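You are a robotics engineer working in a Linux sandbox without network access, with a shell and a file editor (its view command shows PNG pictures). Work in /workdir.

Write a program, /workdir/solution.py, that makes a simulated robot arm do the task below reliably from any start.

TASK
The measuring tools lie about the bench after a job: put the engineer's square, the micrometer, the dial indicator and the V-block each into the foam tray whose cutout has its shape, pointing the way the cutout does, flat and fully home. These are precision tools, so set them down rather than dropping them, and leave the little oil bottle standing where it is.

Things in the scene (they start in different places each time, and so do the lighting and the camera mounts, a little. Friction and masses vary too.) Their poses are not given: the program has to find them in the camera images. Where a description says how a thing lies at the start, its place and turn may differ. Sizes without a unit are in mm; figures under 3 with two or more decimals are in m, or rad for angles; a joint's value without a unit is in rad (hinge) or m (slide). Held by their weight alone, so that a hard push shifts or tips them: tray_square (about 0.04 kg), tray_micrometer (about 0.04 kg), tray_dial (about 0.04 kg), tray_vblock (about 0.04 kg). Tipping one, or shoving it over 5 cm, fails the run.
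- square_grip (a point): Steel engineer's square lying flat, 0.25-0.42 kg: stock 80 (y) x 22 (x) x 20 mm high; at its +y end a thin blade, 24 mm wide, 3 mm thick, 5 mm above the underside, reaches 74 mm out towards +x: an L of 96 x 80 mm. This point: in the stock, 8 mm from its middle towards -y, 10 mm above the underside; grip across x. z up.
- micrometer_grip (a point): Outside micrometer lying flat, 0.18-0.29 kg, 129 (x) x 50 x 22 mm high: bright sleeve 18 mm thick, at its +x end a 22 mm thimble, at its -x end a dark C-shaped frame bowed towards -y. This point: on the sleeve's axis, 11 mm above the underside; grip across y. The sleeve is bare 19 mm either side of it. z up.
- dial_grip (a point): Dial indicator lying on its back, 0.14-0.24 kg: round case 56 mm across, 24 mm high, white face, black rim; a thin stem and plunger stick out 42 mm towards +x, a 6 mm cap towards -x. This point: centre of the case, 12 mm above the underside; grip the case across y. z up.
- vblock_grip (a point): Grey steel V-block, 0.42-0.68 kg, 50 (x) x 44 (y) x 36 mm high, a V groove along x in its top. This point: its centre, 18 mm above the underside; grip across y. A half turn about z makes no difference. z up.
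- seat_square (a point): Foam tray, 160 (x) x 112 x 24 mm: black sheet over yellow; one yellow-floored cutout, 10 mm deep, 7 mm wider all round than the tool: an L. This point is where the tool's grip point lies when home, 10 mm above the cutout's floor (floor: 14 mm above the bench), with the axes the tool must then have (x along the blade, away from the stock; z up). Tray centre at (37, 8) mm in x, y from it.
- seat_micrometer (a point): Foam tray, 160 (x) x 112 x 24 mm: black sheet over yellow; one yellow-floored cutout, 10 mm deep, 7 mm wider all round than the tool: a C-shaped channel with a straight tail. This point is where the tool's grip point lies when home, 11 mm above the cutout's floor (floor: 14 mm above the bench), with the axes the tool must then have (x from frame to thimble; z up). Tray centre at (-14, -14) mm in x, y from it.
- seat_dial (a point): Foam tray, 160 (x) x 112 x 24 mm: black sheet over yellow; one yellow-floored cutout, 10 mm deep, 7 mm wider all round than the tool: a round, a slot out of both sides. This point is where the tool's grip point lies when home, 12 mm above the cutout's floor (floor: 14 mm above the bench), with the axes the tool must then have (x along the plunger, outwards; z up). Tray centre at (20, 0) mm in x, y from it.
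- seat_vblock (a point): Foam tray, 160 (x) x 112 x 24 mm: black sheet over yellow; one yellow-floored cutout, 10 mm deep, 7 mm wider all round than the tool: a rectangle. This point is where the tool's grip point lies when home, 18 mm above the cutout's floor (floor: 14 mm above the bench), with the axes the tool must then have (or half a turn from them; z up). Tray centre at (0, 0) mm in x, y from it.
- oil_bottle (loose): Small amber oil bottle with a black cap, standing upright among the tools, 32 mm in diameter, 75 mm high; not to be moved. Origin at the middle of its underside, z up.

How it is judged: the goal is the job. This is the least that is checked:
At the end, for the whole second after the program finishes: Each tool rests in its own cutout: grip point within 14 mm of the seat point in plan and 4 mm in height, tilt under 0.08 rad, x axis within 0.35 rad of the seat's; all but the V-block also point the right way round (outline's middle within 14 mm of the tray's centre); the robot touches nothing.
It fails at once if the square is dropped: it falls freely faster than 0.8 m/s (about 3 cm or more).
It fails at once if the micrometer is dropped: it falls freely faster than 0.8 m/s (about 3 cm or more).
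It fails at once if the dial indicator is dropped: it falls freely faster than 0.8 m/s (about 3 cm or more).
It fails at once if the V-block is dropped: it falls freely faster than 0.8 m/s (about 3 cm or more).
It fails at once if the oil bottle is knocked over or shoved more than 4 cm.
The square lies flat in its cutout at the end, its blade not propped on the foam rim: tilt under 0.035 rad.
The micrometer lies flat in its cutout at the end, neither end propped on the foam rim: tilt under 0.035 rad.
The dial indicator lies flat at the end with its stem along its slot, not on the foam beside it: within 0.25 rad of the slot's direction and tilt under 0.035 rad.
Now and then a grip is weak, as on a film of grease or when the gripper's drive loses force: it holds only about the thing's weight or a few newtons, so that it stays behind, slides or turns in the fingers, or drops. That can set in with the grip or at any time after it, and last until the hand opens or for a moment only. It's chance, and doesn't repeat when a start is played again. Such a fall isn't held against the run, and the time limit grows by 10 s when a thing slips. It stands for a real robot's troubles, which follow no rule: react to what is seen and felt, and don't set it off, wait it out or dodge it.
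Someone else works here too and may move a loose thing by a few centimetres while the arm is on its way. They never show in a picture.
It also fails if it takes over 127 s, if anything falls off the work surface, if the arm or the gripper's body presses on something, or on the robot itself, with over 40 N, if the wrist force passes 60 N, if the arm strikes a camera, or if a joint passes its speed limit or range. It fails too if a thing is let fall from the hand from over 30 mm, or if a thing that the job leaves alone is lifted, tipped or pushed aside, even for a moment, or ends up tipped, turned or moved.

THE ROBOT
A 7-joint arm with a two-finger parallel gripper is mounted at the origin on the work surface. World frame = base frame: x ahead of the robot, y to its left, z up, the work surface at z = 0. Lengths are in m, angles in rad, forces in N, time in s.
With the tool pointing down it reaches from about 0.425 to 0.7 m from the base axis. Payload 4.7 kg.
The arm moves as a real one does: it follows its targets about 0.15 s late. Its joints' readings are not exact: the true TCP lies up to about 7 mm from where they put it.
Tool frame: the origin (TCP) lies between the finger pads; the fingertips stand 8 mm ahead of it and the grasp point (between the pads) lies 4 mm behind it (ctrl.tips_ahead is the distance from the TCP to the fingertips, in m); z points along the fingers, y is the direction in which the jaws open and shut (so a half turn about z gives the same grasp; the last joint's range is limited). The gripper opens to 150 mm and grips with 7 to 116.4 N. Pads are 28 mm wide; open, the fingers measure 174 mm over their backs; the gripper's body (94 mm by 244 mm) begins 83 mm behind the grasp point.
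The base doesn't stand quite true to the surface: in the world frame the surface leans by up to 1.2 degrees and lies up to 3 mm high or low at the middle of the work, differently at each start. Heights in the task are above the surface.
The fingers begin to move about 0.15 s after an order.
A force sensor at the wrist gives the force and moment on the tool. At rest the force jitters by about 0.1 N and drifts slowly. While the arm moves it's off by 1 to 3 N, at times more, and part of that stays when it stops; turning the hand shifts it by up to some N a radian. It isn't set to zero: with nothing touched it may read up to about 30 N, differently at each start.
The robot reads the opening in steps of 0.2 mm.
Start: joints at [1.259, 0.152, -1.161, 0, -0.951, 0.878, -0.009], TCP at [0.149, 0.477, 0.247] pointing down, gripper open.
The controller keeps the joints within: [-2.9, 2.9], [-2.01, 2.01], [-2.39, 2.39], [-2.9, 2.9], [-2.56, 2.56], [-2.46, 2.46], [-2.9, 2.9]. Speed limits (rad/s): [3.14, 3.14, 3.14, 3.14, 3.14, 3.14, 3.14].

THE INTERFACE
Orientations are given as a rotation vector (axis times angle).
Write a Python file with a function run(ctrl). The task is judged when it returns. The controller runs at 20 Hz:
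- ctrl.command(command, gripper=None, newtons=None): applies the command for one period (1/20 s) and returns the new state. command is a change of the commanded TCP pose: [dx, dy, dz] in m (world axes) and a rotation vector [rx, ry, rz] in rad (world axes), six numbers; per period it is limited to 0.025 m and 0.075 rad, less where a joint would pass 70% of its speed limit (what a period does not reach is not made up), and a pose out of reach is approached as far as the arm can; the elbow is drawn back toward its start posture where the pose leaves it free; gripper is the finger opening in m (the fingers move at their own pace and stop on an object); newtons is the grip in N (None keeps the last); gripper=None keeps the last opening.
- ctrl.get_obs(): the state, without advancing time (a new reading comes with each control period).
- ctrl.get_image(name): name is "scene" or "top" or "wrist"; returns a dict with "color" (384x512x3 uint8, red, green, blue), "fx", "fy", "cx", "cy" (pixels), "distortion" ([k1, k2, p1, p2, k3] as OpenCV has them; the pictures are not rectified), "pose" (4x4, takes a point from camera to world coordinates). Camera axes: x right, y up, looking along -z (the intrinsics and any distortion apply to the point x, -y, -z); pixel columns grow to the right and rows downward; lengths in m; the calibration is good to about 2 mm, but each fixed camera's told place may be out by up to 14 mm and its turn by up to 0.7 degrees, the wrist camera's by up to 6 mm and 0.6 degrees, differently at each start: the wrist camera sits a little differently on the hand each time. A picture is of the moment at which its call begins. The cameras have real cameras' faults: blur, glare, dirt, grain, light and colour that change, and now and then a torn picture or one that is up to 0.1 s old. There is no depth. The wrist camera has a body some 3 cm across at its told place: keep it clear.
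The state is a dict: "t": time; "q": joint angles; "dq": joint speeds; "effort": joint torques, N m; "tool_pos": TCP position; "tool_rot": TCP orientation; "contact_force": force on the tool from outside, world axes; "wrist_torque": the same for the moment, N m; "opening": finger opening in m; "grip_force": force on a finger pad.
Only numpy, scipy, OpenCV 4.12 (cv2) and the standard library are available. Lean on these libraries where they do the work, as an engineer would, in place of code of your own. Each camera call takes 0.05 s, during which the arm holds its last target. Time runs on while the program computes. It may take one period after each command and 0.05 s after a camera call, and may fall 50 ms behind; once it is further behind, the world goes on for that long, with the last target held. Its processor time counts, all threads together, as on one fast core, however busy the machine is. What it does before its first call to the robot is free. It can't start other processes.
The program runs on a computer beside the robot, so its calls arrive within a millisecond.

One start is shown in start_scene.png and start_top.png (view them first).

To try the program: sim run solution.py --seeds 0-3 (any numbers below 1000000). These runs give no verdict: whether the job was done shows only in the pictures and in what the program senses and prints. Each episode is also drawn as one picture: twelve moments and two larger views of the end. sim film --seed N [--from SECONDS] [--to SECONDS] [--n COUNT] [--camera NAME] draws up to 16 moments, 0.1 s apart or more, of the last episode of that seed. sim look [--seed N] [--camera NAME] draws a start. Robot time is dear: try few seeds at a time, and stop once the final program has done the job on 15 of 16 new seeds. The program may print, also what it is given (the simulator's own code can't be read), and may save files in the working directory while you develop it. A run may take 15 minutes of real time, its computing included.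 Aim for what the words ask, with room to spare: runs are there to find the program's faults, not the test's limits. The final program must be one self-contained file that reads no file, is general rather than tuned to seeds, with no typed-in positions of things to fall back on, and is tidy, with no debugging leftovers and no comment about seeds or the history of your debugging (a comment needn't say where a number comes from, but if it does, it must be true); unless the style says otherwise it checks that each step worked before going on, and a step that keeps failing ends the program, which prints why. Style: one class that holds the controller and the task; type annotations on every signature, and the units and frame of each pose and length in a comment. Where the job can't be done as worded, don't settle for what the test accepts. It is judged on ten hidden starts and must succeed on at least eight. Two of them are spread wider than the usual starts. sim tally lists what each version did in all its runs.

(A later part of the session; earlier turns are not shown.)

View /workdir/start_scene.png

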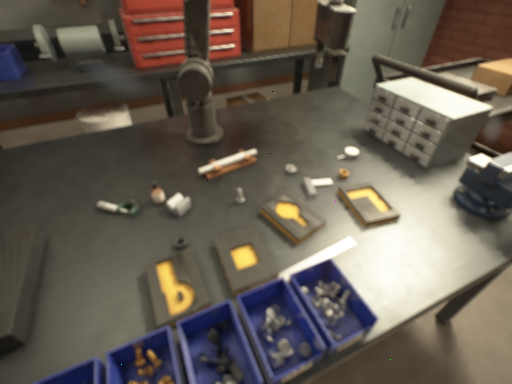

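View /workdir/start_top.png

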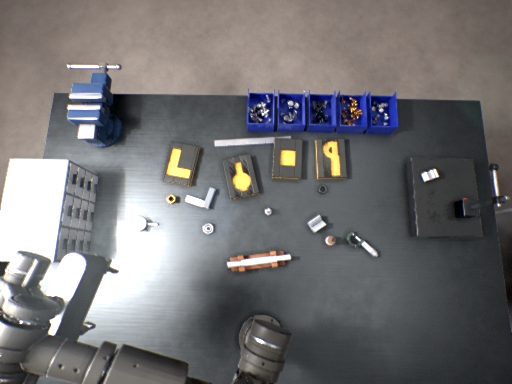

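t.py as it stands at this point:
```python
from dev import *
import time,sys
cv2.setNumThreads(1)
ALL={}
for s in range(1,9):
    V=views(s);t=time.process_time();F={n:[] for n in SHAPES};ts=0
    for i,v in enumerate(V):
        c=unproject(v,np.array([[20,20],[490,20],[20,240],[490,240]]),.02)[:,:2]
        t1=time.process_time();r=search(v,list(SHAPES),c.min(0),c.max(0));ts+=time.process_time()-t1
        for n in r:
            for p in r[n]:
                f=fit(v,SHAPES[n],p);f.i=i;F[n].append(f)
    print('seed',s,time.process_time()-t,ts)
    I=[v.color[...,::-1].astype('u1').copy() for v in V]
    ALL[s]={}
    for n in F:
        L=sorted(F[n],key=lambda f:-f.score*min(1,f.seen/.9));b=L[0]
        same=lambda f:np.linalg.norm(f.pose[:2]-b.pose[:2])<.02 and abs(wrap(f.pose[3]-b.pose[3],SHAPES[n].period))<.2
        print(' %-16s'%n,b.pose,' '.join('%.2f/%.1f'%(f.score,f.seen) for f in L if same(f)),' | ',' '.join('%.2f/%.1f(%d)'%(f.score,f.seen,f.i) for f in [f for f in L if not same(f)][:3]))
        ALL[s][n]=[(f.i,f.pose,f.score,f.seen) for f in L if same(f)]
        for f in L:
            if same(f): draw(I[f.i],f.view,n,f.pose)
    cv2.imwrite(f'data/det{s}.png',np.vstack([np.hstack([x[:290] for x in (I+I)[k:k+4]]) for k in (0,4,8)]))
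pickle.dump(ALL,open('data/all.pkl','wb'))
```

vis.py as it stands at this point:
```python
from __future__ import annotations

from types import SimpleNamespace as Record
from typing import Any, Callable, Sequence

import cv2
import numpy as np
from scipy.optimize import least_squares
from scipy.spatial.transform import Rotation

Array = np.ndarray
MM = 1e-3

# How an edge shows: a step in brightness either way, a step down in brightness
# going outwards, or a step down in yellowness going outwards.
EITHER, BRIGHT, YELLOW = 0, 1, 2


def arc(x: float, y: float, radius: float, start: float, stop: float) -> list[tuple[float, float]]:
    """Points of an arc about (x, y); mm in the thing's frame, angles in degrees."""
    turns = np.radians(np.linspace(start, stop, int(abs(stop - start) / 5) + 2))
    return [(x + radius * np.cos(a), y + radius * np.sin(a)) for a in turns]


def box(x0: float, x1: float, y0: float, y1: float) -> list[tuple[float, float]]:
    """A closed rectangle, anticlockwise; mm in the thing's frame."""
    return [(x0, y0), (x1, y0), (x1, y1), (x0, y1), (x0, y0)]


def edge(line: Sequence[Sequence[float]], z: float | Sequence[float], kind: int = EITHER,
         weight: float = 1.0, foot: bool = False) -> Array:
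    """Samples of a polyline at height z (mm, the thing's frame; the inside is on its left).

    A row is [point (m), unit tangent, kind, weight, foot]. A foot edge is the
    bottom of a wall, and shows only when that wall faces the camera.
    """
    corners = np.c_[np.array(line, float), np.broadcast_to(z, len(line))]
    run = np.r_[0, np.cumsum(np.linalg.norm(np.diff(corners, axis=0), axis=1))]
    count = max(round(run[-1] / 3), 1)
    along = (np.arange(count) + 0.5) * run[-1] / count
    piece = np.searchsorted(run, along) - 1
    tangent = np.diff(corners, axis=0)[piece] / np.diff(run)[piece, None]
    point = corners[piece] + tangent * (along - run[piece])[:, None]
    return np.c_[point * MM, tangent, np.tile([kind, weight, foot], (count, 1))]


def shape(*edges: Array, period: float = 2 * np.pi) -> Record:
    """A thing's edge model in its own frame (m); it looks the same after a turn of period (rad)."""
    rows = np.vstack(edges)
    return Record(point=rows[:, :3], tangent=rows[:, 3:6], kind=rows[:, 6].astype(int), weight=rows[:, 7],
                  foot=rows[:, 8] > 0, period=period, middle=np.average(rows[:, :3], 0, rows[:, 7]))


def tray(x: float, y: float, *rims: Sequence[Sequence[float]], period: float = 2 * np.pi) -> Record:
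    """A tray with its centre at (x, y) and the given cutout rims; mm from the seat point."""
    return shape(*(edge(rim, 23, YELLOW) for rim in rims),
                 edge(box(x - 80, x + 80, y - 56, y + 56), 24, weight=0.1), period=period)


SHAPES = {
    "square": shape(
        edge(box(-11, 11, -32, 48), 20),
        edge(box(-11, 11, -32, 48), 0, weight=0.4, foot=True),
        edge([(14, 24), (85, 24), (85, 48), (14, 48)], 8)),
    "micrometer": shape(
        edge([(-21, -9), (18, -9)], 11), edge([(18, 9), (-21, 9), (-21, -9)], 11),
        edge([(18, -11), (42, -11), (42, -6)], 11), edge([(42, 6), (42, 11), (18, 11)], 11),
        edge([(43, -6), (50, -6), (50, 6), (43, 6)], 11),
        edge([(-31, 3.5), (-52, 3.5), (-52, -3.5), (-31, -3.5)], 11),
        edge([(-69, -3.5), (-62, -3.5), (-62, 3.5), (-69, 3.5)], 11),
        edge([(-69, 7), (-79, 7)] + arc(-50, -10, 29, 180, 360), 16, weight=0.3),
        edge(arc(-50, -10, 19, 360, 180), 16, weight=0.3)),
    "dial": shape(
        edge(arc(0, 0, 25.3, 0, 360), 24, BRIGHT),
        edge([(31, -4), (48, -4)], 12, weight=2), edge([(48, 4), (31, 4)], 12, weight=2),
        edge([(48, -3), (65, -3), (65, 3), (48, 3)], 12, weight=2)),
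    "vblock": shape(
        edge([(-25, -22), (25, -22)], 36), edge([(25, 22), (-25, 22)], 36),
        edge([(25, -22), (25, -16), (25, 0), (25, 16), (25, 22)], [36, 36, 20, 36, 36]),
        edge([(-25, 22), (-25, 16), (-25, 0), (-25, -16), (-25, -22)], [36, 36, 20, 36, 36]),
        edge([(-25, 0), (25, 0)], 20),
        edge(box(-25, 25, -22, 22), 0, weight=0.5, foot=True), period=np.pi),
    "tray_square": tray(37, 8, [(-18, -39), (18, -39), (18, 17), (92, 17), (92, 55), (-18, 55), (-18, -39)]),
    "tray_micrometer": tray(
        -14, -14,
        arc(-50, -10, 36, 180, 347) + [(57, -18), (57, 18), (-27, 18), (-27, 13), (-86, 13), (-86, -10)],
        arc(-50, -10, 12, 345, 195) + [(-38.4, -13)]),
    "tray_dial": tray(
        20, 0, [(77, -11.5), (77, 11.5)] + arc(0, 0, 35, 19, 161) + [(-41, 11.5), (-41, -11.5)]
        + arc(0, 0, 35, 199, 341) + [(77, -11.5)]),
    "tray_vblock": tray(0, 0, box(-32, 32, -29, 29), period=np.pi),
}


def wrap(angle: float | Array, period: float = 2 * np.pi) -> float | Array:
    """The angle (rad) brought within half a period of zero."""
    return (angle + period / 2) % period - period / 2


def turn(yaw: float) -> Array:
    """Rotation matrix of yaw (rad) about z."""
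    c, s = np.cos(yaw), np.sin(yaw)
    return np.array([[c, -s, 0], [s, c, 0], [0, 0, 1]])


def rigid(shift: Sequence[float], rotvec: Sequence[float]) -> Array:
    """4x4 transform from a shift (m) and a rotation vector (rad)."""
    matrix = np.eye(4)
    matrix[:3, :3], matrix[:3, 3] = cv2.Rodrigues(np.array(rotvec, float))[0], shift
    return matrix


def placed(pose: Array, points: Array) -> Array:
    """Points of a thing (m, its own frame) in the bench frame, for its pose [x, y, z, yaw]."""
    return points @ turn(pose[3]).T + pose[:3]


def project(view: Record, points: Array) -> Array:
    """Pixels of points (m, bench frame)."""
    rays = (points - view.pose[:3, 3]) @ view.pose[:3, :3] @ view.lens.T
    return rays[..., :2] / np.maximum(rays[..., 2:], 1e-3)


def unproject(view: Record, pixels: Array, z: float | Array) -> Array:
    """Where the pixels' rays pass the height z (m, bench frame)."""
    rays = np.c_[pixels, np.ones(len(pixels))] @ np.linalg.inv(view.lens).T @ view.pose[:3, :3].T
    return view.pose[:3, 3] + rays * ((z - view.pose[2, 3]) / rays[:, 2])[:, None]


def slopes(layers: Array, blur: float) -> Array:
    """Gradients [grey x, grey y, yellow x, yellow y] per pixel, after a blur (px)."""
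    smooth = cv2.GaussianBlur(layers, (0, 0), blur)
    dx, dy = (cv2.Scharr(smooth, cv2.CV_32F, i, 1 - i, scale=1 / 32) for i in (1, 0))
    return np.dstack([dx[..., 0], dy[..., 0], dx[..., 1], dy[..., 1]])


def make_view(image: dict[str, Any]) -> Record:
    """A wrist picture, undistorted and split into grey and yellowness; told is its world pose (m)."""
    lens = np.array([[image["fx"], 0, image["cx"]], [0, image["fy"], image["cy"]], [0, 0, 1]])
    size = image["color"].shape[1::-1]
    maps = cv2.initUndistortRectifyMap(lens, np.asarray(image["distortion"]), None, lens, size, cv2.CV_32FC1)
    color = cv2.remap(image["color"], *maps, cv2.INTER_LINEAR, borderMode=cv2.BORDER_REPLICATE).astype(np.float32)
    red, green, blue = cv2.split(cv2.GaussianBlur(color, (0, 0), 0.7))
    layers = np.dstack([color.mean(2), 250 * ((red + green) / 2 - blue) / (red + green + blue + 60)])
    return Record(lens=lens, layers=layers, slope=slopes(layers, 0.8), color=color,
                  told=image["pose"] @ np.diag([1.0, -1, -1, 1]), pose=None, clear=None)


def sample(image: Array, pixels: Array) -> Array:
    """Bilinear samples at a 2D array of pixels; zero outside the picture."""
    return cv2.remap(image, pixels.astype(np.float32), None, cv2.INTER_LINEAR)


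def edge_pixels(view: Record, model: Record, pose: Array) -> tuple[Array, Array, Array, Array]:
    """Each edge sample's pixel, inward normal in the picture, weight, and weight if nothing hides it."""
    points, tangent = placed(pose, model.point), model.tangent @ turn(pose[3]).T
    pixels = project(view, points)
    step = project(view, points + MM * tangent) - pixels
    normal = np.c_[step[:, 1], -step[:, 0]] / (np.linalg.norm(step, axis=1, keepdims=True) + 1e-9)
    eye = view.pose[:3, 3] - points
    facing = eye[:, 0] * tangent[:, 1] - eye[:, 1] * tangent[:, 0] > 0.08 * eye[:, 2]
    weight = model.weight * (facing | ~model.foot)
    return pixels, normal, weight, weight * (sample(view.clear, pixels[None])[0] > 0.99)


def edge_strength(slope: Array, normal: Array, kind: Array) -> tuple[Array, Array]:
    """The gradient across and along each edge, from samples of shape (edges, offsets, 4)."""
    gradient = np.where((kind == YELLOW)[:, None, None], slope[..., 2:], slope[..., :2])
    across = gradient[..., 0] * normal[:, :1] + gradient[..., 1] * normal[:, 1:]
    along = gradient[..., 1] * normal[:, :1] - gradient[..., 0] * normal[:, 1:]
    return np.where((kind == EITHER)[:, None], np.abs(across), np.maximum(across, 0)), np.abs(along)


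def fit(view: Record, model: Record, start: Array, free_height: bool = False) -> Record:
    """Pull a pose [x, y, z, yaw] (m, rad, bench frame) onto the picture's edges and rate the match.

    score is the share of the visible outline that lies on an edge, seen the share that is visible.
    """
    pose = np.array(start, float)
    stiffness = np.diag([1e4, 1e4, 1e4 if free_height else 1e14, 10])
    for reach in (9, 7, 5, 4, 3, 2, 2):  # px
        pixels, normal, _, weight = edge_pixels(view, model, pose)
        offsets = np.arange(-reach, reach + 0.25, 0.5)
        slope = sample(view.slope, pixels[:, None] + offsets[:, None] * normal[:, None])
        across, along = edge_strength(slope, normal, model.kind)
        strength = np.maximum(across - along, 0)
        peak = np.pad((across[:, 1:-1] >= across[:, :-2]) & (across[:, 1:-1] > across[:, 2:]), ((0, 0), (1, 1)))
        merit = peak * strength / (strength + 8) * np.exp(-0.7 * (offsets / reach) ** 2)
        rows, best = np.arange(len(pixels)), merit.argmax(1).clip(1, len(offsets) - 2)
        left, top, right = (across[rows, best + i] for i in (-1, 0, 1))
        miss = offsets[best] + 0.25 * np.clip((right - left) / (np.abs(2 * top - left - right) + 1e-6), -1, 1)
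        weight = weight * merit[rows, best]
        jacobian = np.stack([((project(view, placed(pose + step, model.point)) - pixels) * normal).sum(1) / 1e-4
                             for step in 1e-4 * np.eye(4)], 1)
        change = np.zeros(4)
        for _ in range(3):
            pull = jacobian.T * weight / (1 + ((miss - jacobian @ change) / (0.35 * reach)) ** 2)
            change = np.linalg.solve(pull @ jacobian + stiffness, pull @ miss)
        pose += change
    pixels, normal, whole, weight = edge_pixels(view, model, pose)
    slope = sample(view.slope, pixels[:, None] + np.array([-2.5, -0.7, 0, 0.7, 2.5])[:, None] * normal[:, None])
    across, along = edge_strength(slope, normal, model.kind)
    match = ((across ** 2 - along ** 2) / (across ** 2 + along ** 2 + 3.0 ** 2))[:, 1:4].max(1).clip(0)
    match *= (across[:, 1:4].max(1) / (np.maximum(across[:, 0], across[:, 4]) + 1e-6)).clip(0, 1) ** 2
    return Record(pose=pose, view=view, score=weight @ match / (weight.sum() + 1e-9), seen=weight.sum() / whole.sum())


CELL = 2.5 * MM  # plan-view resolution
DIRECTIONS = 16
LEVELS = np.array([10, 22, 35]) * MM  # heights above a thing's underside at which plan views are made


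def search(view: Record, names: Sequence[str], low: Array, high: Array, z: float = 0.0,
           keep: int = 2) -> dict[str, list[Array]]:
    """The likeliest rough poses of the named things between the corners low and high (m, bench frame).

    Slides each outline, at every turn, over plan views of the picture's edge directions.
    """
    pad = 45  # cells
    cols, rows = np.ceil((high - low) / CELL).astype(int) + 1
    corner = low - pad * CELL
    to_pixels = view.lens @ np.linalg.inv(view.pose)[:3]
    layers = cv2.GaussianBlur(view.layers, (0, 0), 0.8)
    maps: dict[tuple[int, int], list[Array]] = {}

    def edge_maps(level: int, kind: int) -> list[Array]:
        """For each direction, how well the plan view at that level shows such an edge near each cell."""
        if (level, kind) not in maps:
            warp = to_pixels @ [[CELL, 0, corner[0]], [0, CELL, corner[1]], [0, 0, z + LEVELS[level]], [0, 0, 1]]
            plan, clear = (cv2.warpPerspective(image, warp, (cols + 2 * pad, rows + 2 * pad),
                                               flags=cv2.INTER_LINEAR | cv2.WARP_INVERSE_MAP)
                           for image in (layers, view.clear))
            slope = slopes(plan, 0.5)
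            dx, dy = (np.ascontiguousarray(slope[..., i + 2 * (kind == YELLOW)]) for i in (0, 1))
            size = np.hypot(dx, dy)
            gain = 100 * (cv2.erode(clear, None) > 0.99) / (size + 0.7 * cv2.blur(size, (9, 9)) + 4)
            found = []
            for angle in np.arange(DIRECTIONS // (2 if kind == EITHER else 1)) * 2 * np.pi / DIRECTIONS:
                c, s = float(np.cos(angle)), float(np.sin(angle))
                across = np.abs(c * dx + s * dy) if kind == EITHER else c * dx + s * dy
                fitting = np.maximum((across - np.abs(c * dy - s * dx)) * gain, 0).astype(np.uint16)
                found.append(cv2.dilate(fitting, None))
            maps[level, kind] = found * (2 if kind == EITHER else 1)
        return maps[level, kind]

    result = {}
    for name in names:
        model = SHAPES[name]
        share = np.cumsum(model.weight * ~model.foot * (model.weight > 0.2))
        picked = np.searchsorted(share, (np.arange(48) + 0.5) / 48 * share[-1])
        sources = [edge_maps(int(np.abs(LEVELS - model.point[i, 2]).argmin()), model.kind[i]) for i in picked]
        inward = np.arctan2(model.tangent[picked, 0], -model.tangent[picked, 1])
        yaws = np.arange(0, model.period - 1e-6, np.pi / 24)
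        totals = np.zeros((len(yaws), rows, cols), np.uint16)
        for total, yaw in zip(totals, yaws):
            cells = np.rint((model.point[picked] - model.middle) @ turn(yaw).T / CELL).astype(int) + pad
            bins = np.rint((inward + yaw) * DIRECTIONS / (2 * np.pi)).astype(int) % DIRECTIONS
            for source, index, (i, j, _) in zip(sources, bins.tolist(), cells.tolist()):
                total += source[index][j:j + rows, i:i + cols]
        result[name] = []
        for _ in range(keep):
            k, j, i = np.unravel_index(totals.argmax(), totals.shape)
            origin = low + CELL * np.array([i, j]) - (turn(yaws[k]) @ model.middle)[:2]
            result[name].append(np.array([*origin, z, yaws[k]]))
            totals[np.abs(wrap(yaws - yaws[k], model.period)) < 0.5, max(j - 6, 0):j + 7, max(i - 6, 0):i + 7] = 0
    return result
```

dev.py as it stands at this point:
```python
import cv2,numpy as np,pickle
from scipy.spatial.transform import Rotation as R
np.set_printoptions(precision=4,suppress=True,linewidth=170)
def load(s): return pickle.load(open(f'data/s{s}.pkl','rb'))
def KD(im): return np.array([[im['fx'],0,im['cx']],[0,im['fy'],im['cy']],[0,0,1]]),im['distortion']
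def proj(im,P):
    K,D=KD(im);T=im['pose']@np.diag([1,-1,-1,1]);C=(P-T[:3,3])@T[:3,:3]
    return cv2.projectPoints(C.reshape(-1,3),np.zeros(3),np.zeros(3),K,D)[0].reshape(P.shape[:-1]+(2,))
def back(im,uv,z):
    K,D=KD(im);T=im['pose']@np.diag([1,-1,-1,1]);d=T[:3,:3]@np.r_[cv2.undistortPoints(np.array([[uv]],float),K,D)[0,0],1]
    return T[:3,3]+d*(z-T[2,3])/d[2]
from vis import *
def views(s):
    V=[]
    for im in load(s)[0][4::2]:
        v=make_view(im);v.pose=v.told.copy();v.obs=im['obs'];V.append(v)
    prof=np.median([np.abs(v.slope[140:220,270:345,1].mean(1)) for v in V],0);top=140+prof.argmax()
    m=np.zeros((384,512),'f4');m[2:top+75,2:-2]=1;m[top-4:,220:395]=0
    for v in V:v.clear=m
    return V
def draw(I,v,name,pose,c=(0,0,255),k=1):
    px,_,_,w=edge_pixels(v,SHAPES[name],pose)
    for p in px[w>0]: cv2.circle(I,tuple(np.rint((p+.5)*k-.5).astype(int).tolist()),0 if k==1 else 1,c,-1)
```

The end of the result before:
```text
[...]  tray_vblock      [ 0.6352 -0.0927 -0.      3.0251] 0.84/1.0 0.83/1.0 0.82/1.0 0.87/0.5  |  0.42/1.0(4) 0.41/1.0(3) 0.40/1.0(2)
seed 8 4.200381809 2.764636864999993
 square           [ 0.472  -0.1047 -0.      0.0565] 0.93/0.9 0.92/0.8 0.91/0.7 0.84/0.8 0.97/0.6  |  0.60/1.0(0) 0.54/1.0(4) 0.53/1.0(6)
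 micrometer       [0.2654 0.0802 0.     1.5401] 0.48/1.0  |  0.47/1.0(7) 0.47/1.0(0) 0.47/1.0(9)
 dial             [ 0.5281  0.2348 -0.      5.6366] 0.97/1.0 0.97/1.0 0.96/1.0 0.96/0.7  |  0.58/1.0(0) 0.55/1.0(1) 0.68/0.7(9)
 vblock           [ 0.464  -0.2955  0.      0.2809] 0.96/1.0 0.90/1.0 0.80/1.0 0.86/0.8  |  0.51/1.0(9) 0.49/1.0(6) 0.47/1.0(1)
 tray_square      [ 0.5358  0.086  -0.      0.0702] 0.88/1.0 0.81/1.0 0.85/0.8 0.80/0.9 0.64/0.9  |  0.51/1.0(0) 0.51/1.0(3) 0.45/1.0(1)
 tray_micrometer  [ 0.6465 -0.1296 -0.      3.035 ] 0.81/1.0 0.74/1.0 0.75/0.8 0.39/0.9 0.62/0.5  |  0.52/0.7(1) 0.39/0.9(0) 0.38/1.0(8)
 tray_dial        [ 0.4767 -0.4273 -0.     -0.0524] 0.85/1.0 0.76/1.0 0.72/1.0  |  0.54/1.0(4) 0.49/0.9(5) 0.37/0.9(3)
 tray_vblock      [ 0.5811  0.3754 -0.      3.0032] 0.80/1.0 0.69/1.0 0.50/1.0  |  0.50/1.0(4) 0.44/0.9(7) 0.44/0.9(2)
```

```bash
cd /workdir; cat > t2.py <<'E'
from dev import *
ALL=pickle.load(open('data/all.pkl','rb'));VV={s:views(s) for s in ALL}
out=[]
for n,z in zip(SHAPES,[.02,.011,.024,.036,.024,.024,.024,.024]):
    x,y=np.meshgrid(np.arange(-100,100,.25),np.arange(60,-60,-.25));P=np.dstack([x*MM,y*MM,np.full_like(x,z)])
    acc=0;W=0
    for s in ALL:
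        for i,p,sc,seen in ALL[s][n]:
            v=VV[s][i];d=v.pose[:3,3]-p[:3]
            if sc<.75 or seen<.8 or np.hypot(*d[:2])/d[2]>.4:continue
            uv=project(v,placed(p,P));w=sample(v.clear,uv)[...,None];acc=acc+w*sample(v.color,uv);W=W+w
    I=(acc/(W+1e-6))[...,::-1].astype('u1').copy()
    for g in range(-100,100,10):
      for h in range(-50,60,10): cv2.circle(I,((g+100)*4,(60-h)*4),1,(255,0,0),-1)
    for q in SHAPES[n].point: cv2.circle(I,(round((q[0]*1e3+100)*4),round((60-q[1]*1e3)*4)),1,(0,0,255),-1)
    out.append(I)
cv2.imwrite('m.png',np.vstack([np.hstack(out[i:i+2]) for i in (0,2,4,6)]))
E
python3 t2.py
```

View /workdir/m.png

View /workdir/data/det2.png

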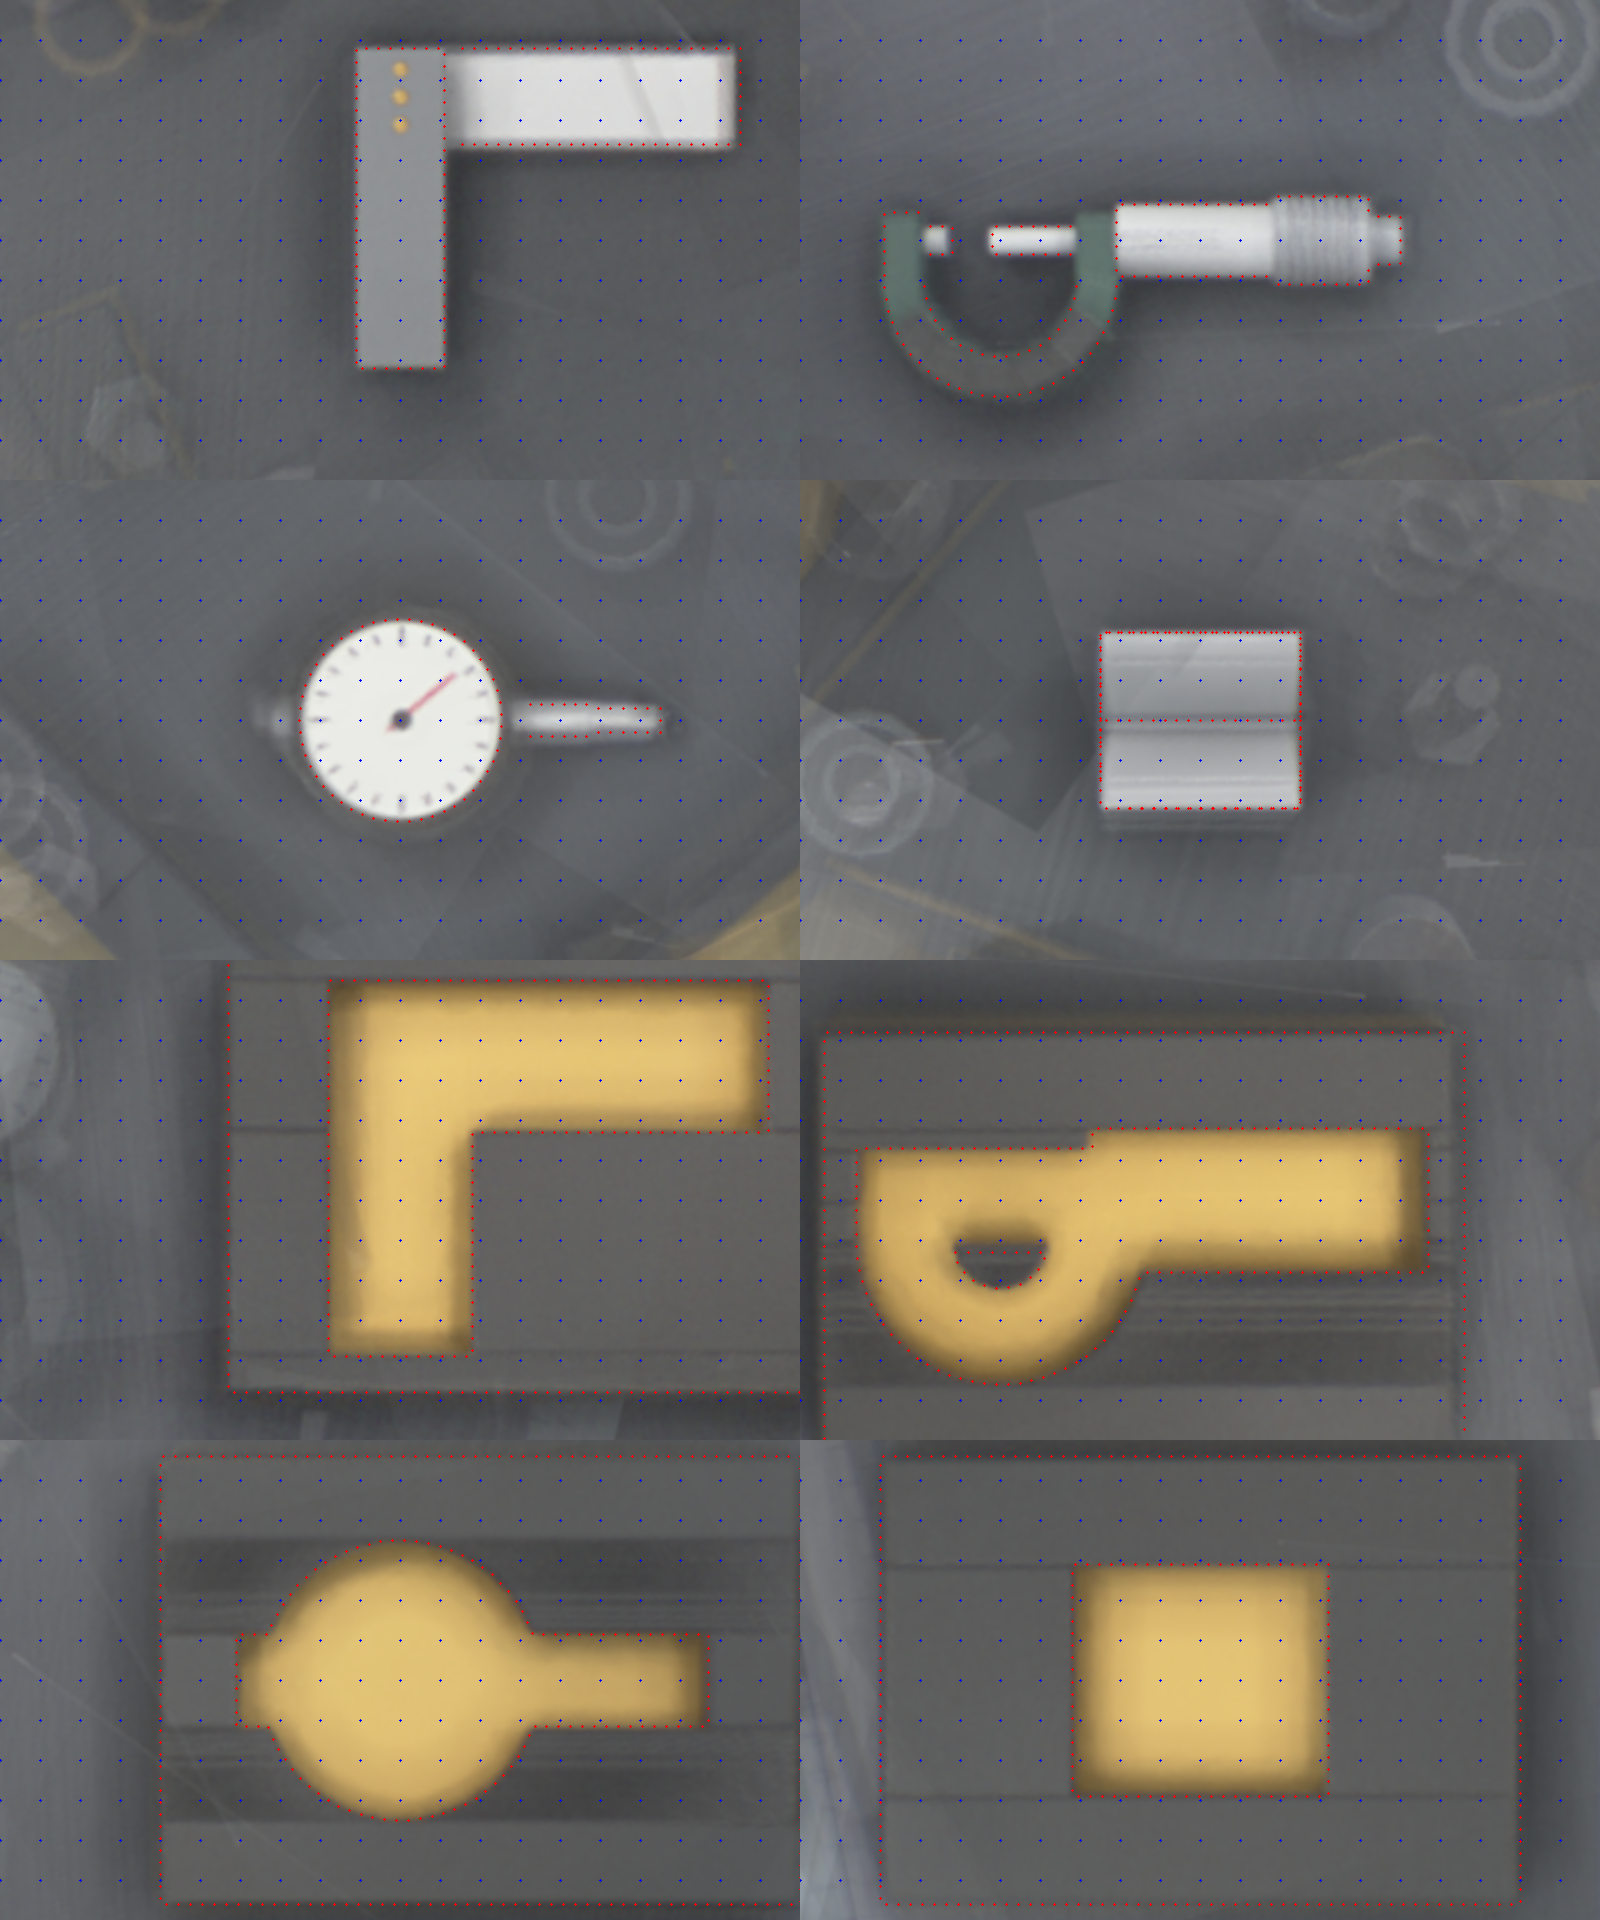

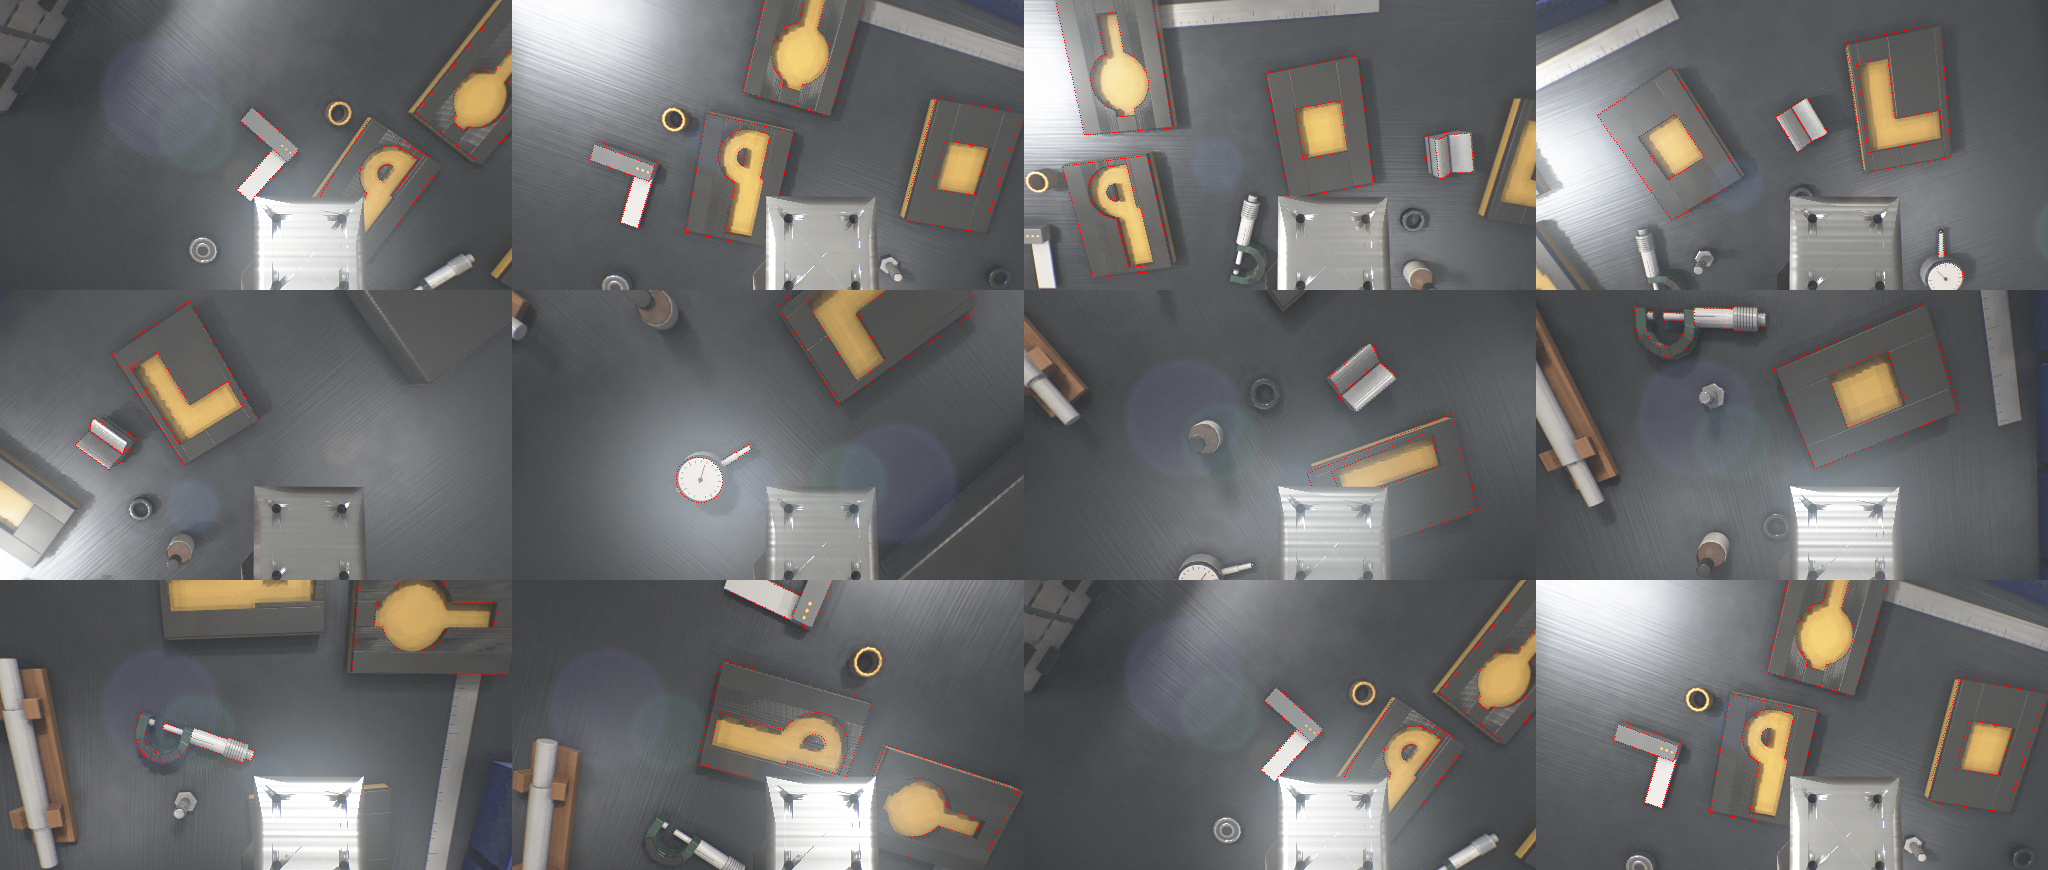

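```bash
cd /workdir; python3 - <<'E'
s=open('vis.py').read()
s=s.replace("arc(-50, -10, 12, 345, 195) + [(-38.4, -13)]","arc(-50, -10.5, 11.7, 360, 180) + [(-38.3, -10.5)]").replace("        -14, -14,\n","        -14.5, -14,\n")
s=s.replace("""for rim in rims),
""","""for rim in rims),
                 *(edge(rim[::-1], 14, DARK, weight=0.4, foot=True) for rim in rims),
""").replace("EITHER, BRIGHT, YELLOW = 0, 1, 2","EITHER, BRIGHT, DARK, YELLOW = range(4)")
s=s.replace("    along = gradient[..., 1] * normal[:, :1]","    across[kind == DARK] *= -1\n    along = gradient[..., 1] * normal[:, :1]")
s=s.replace("CELL = 2.5 * MM","CELL = 3 * MM").replace("pad = 45","pad = 38").replace("np.pi / 24","np.pi / 18").replace("(np.arange(48) + 0.5) / 48","(np.arange(40) + 0.5) / 40")
s=s.replace("    return cv2.remap(image, pixels.astype","    return cv2.remap(image, pixels.astype")
s+='''

MIDDLE = np.array([0.55, 0.0, 0.0])  # of the work area; m, world frame
# Standard deviations of the calibration terms: the camera's shift (m) and turn (rad) on the hand,
# the hand's radial and tangential lean (rad), the bench's height (m) and slopes (rad).
SPREAD = np.array([3e-3, 3e-3, 1e-3, 5e-3, 5e-3, 5e-3, 3e-3, 3e-3, 6e-3, 12e-3, 12e-3])


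def bench_pose(terms: Array) -> Array:
    """The bench frame (z = 0 on its surface) in the world frame, 4x4."""
    return rigid(MIDDLE + [0, 0, terms[8]], [terms[9], terms[10], 0]) @ rigid(-MIDDLE, [0, 0, 0])


def camera_pose(view: Record, terms: Array) -> Array:
    """The view's corrected camera pose in the bench frame, 4x4."""
    radial = turn(np.arctan2(view.tcp[1], view.tcp[0]))
    lean = rigid(view.tcp, radial @ [terms[6], terms[7], 0]) @ rigid(-view.tcp, [0, 0, 0])
    return np.linalg.inv(bench_pose(terms)) @ lean @ view.told @ rigid(terms[:3], terms[3:6])


def calibrate(groups: dict[str, list[Record]]) -> Array:
    """The calibration terms under which all sightings of each thing agree on its place."""
    star = np.array([[0, 0, 0], [1, 0, 0], [0, 1, 0], [-1, 0, 0], [0, -1, 0]]) * 0.04
    marks = [(k, f.view, SHAPES[name].middle + star, f) for k, name in enumerate(groups) for f in groups[name]]
    views = {id(view): view for _, view, _, _ in marks}
    pixels = [project(view, placed(f.pose, points)) for _, view, points, f in marks]

    def residuals(scaled: Array) -> Array:
        moved = {key: Record(lens=v.lens, pose=camera_pose(v, scaled * SPREAD)) for key, v in views.items()}
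        measures = []
        for (_, view, points, _), seen_at in zip(marks, pixels):
            spots = unproject(moved[id(view)], seen_at, points[0, 2])
            along, across = spots[1] - spots[3], spots[2] - spots[4]
            measures.append([*spots[0, :2], np.arctan2(along[1] - across[0], along[0] + across[1])])
        measures, owner = np.array(measures), np.array([k for k, *_ in marks])
        errors = []
        for k, name in enumerate(groups):
            mine = measures[owner == k]
            mine[:, 2] = wrap(mine[:, 2] - mine[0, 2], SHAPES[name].period)
            errors.append((mine - mine.mean(0)) / [0.8 * MM, 0.8 * MM, 0.01])
        return np.r_[np.concatenate(errors).ravel(), scaled]

    r=least_squares(residuals, np.zeros(len(SPREAD)), loss="soft_l1", max_nfev=15)
    e=r.fun[:-11].reshape(-1,3);print(len(e),'rms',np.sqrt((e**2).mean(0))*[.8,.8,10],'max',np.abs(e).max(0)*[.8,.8,10],'sd',np.sqrt(np.diag(np.linalg.inv(r.jac.T@r.jac)))*SPREAD*1e3)
    return r.x * SPREAD
'''
open('vis.py','w').write(s)
E
sed -i "s/v.obs=im\['obs'\];/v.tcp=im['obs']['tool_pos'];/" dev.py
python3 t.py | grep seed; cat > t3.py <<'E'
from dev import *
import time
np.set_printoptions(precision=1)
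ALL=pickle.load(open('data/all.pkl','rb'))
for s in ALL:
    V=views(s);t0=time.time()
    G={n:[Record(view=V[i],pose=p,score=sc,seen=se) for i,p,sc,se in L if sc>.6 and se>.6] for n,L in ALL[s].items()}
    for it in range(2):
        G={n:L for n,L in G.items() if len(L)>1}
        T=calibrate(G)
        P={}
        for n,L in G.items():
            f=L[0];m=SHAPES[n].middle;px=project(f.view,placed(f.pose,m[None]));P[n]=(f,px)
        for v in V:v.pose=camera_pose(v,T)
        for n,(f,px) in P.items():
            m=SHAPES[n].middle;p=f.pose.copy();p[:2]=(unproject(f.view,px,m[2])[0]-turn(p[3])@m)[:2]
            G[n]=[g for g in (fit(v,SHAPES[n],p) for v in V) if g.score>.65 and g.seen>.6]
    M=np.median([np.abs(v.slope[...,:2]) for v in V],0);top=140+M[140:220,270:345,1].mean(1).argmax();right=335+M[top+5:top+40,335:400,0].mean(0).argmax()
    # predicted shift of a hand point at depth .11
    c=np.linalg.inv(rigid(T[:3],T[3:6]))@[.03,-.005,.11,1];pr=369*c[:2]/c[2]+[256.5,196]
    print(s,T*1e3,'bracket',right,top,'pred',pr,'diff',np.array([right,top])-pr,round(time.time()-t0,2))
E
python3 t3.py
```

```text
seed 1 4.534099271 2.2301222779999987
seed 2 3.7454266930000006 1.6977520589999973
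seed 3 4.363283903000001 1.9986991230000015
seed 4 3.616348167 1.7241511369999962
seed 5 3.682102015999998 1.7241729610000007
seed 6 3.421406472000001 1.5321718590000053
seed 7 3.7430827790000016 1.7622136390000023
seed 8 3.575515485999997 1.6219474879999858
23 rms [0.5 0.4 5.1] max [ 1.1  1.  16.1] sd [1.7 2.1 1.  4.7 3.7 1.7 2.7 3.4 1.5 3.1 8.4]
23 rms [0.2 0.4 4. ] max [ 0.5  1.  12.3] sd [1.7 2.1 1.  4.4 3.7 1.7 2.7 3.2 1.5 3.1 8.6]
1 [ 3.3  0.1 -0.1  6.3  3.1  1.9  0.2 -1.3 -2.2 -3.  22.7] bracket 341 196 pred [344.9 181.1] diff [-3.9 14.9] 3.77
19 rms [0.3 0.4 2.9] max [0.5 0.9 7.3] sd [1.7 2.4 1.  5.3 3.5 2.2 2.6 3.1 1.5 3.1 8.4]
14 rms [0.2 0.2 3.3] max [0.4 0.3 9.4] sd [ 1.8  2.3  1.   5.1  3.9  2.8  2.9  3.   1.8  4.7 10.7]
2 [-1.7 -2.1 -0.1  3.2 -0.9 -5.6 -0.5 -0.3 -4.  12.3  1.9] bracket 359 202 pred [363.  188.2] diff [-4.  13.8] 2.37
21 rms [0.3 0.2 2.7] max [0.5 0.4 8. ] sd [1.5 1.7 1.  3.9 3.2 1.9 2.7 3.  1.5 2.9 7.7]
22 rms [0.3 0.2 2.6] max [0.8 0.4 5.3] sd [1.5 1.7 1.  3.9 3.2 1.9 2.6 3.  1.5 2.9 7.6]
3 [ 1.   0.3 -0.   1.3  0.7 -2.3  0.5 -0.5 -0.6  5.6 -4.1] bracket 349 185 pred [353.4 179. ] diff [-4.4  6. ] 2.52
17 rms [0.4 0.3 3.3] max [0.9 0.7 6.3] sd [ 1.6  1.9  1.   4.2  3.3  2.1  2.7  3.   1.5  3.3 10.7]
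17 rms [0.2 0.2 2.4] max [0.5 0.5 5.6] sd [ 1.6  1.9  1.   4.1  3.3  2.   2.7  3.   1.5  3.1 10.4]
4 [-0.4  1.  -0.1  0.8  1.3  3.5 -0.4 -0.4 -3.8 -0.9 23.1] bracket 340 170 pred [357.9 175.7] diff [-17.9  -5.7] 1.95
16 rms [0.4 0.4 3.3] max [0.8 1.  7.7] sd [1.8 2.2 1.  4.7 3.7 2.2 3.1 3.  1.6 3.9 9.6]
16 rms [0.3 0.3 3.5] max [0.7 0.6 6.3] sd [1.8 2.2 1.  4.9 3.8 2.1 3.3 3.  1.6 3.8 8.7]
5 [-2.3  4.  -0.  -1.9  1.6 -5.3 -1.9 -0.3 -5.  19.6  5.4] bracket 362 178 pred [364.3 165.5] diff [-2.3 12.5] 2.05
21 rms [0.4 0.3 4.6] max [ 1.2  0.7 12.3] sd [1.7 1.8 1.  3.9 3.6 1.9 2.8 3.6 1.5 3.1 9.2]
21 rms [0.4 0.3 4.2] max [ 1.3  0.5 12.6] sd [1.7 1.7 1.  3.8 3.5 1.9 2.8 3.4 1.5 3.1 8.7]
6 [-1.6 -0.1  0.1  1.2  2.1 -0.  -1.  -1.5  3.4  4.3 16.7] bracket 357 183 pred [361.7 180.2] diff [-4.7  2.8] 2.56
23 rms [0.2 0.3 6.8] max [ 0.5  0.5 17.7] sd [1.5 1.9 1.  4.3 3.1 1.6 2.7 3.  1.5 3.2 7.6]
24 rms [0.2 0.3 8.4] max [ 0.4  0.5 28.6] sd [1.4 1.8 1.  4.2 3.  1.6 2.6 3.1 1.4 3.  7.6]
7 [ 0.6  0.1  0.   3.9  0.   3.8  0.4 -1.1  1.1 14.5 -0.7] bracket 337 186 pred [355. 180.] diff [-18.   6.] 2.38
26 rms [0.3 0.3 3.7] max [ 0.7  0.7 11.1] sd [1.4 2.  1.  4.3 3.1 1.4 2.7 3.2 1.4 2.7 8.7]
27 rms [0.2 0.3 4.9] max [ 0.5  0.5 16.7] sd [1.4 2.  1.  4.3 3.1 1.4 2.7 3.3 1.4 2.6 8.5]
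8 [ 1.6  0.7 -0.   5.1 -1.8 -8.9  1.  -1.5 -1.7 -1.5 11.7] bracket 336 195 pred [352.5 179.8] diff [-16.5  15.2] 2.66
```

```bash
cd /workdir; cat > t4.py <<'E'
from dev import *
v0=views(1)[0]
X=np.eye(4);X[:3,:3]=R.from_euler('xyz',[165.06,0,-90.1],True).as_matrix();X[:3,3]=[-.083,.0118,-.194];X=X@np.diag([1,-1,-1,1])
m=np.zeros((384,512),'f4');m[2:245,2:-2]=1;m[170:,220:395]=0
def cov(S):
    V=[]
    for r,a,z,w in S:
        T=np.eye(4);T[:3,:3]=turn(a+np.pi-w)@np.diag([1,-1,-1]);T[:3,3]=[r*np.cos(a),r*np.sin(a),z];V.append(Record(lens=v0.lens,pose=T@X))
    for r in np.arange(.38,.76,.04):
        row=''
        for a in np.arange(1.15,-1.16,-.05):
            c=[]
            for y in np.arange(0,3.14,.4):
                P=np.array([r*np.cos(a),r*np.sin(a),.015])+np.linspace(-.06,.06,20)[:,None]*[np.cos(y),np.sin(y),0]
                c.append(sum((sample(m,project(v,P)[None])>.99).mean()>=.85 for v in V))
            row+=str(min(c))
        print('%.2f'%r,row)
    print()
cov([(.57,a,.29,-.3) for a in (.85,.45,0.05,-.35,-.75)]+[(.44,a,.29,.9) for a in (-.8,-.4,0,.4,.8)])
cov([(.57,a,.29,0) for a in (.8,.4,0,-.4,-.8)]+[(.45,a,.27,-1.) for a in (-1,-.55,-.1,.35,.8)])
cov([(.57,a,.29,.3) for a in (.85,.45,0.05,-.35,-.75)]+[(.43,a,.28,-.8) for a in (-.9,-.5,-.1,.3,.7)])
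E
python3 t4.py
```

```text
0.38 00000000000001111111111111111111111111111111111
0.42 00000000000111111112211111122111111221111112211
0.46 00000000011111111111111111111111111111111111111
0.50 11221112223322122233221222332212223211011111110
0.54 11212222223232222232322222323222223221111111000
0.58 12222222232222222322222223222222232211111100000
0.62 12222333322233333222333332223333322222221000000
0.66 22222333332234443322344433223444332223331100011
0.70 00122221112333211123332111233321112333211111110
0.74 00000000111111001111110011111100111111001111100

0.38 11122111111121111111121111111121111111110000000
0.42 11111111111111111111111111111111111111110000000
0.46 11111100111111100111111100111111100111111100000
0.50 01111110001111110001111110001111110001111110000
0.54 11121111111111112111011122110011222100011111000
0.58 11112222211112233311112333211123332200012211110
0.62 11111333332223444332133443331243433322232222111
0.66 11111133333332343333333333333343233333331122222
0.70 11111113322222223322222223332222223332211112221
0.74 11100000111011001110110011101100111011000000110

0.38 11122211111222111112221111122211111111000000000
0.42 11122211111222111112221111122211111111000000000
0.46 11111112211111122111111221111112211111111000000
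0.50 00011111110111222111112222111122221111222100001
0.54 00000111111001221110012211100122111001221110001
0.58 11100001222221133222211332222113322221132111211
0.62 11111112233333333333333333333333333333322222222
0.66 11111222223334322233343222333432223333211122221
0.70 11111122221211222212112222121122221211111101000
0.74 11111001111110011111100111111001111110000000000
```

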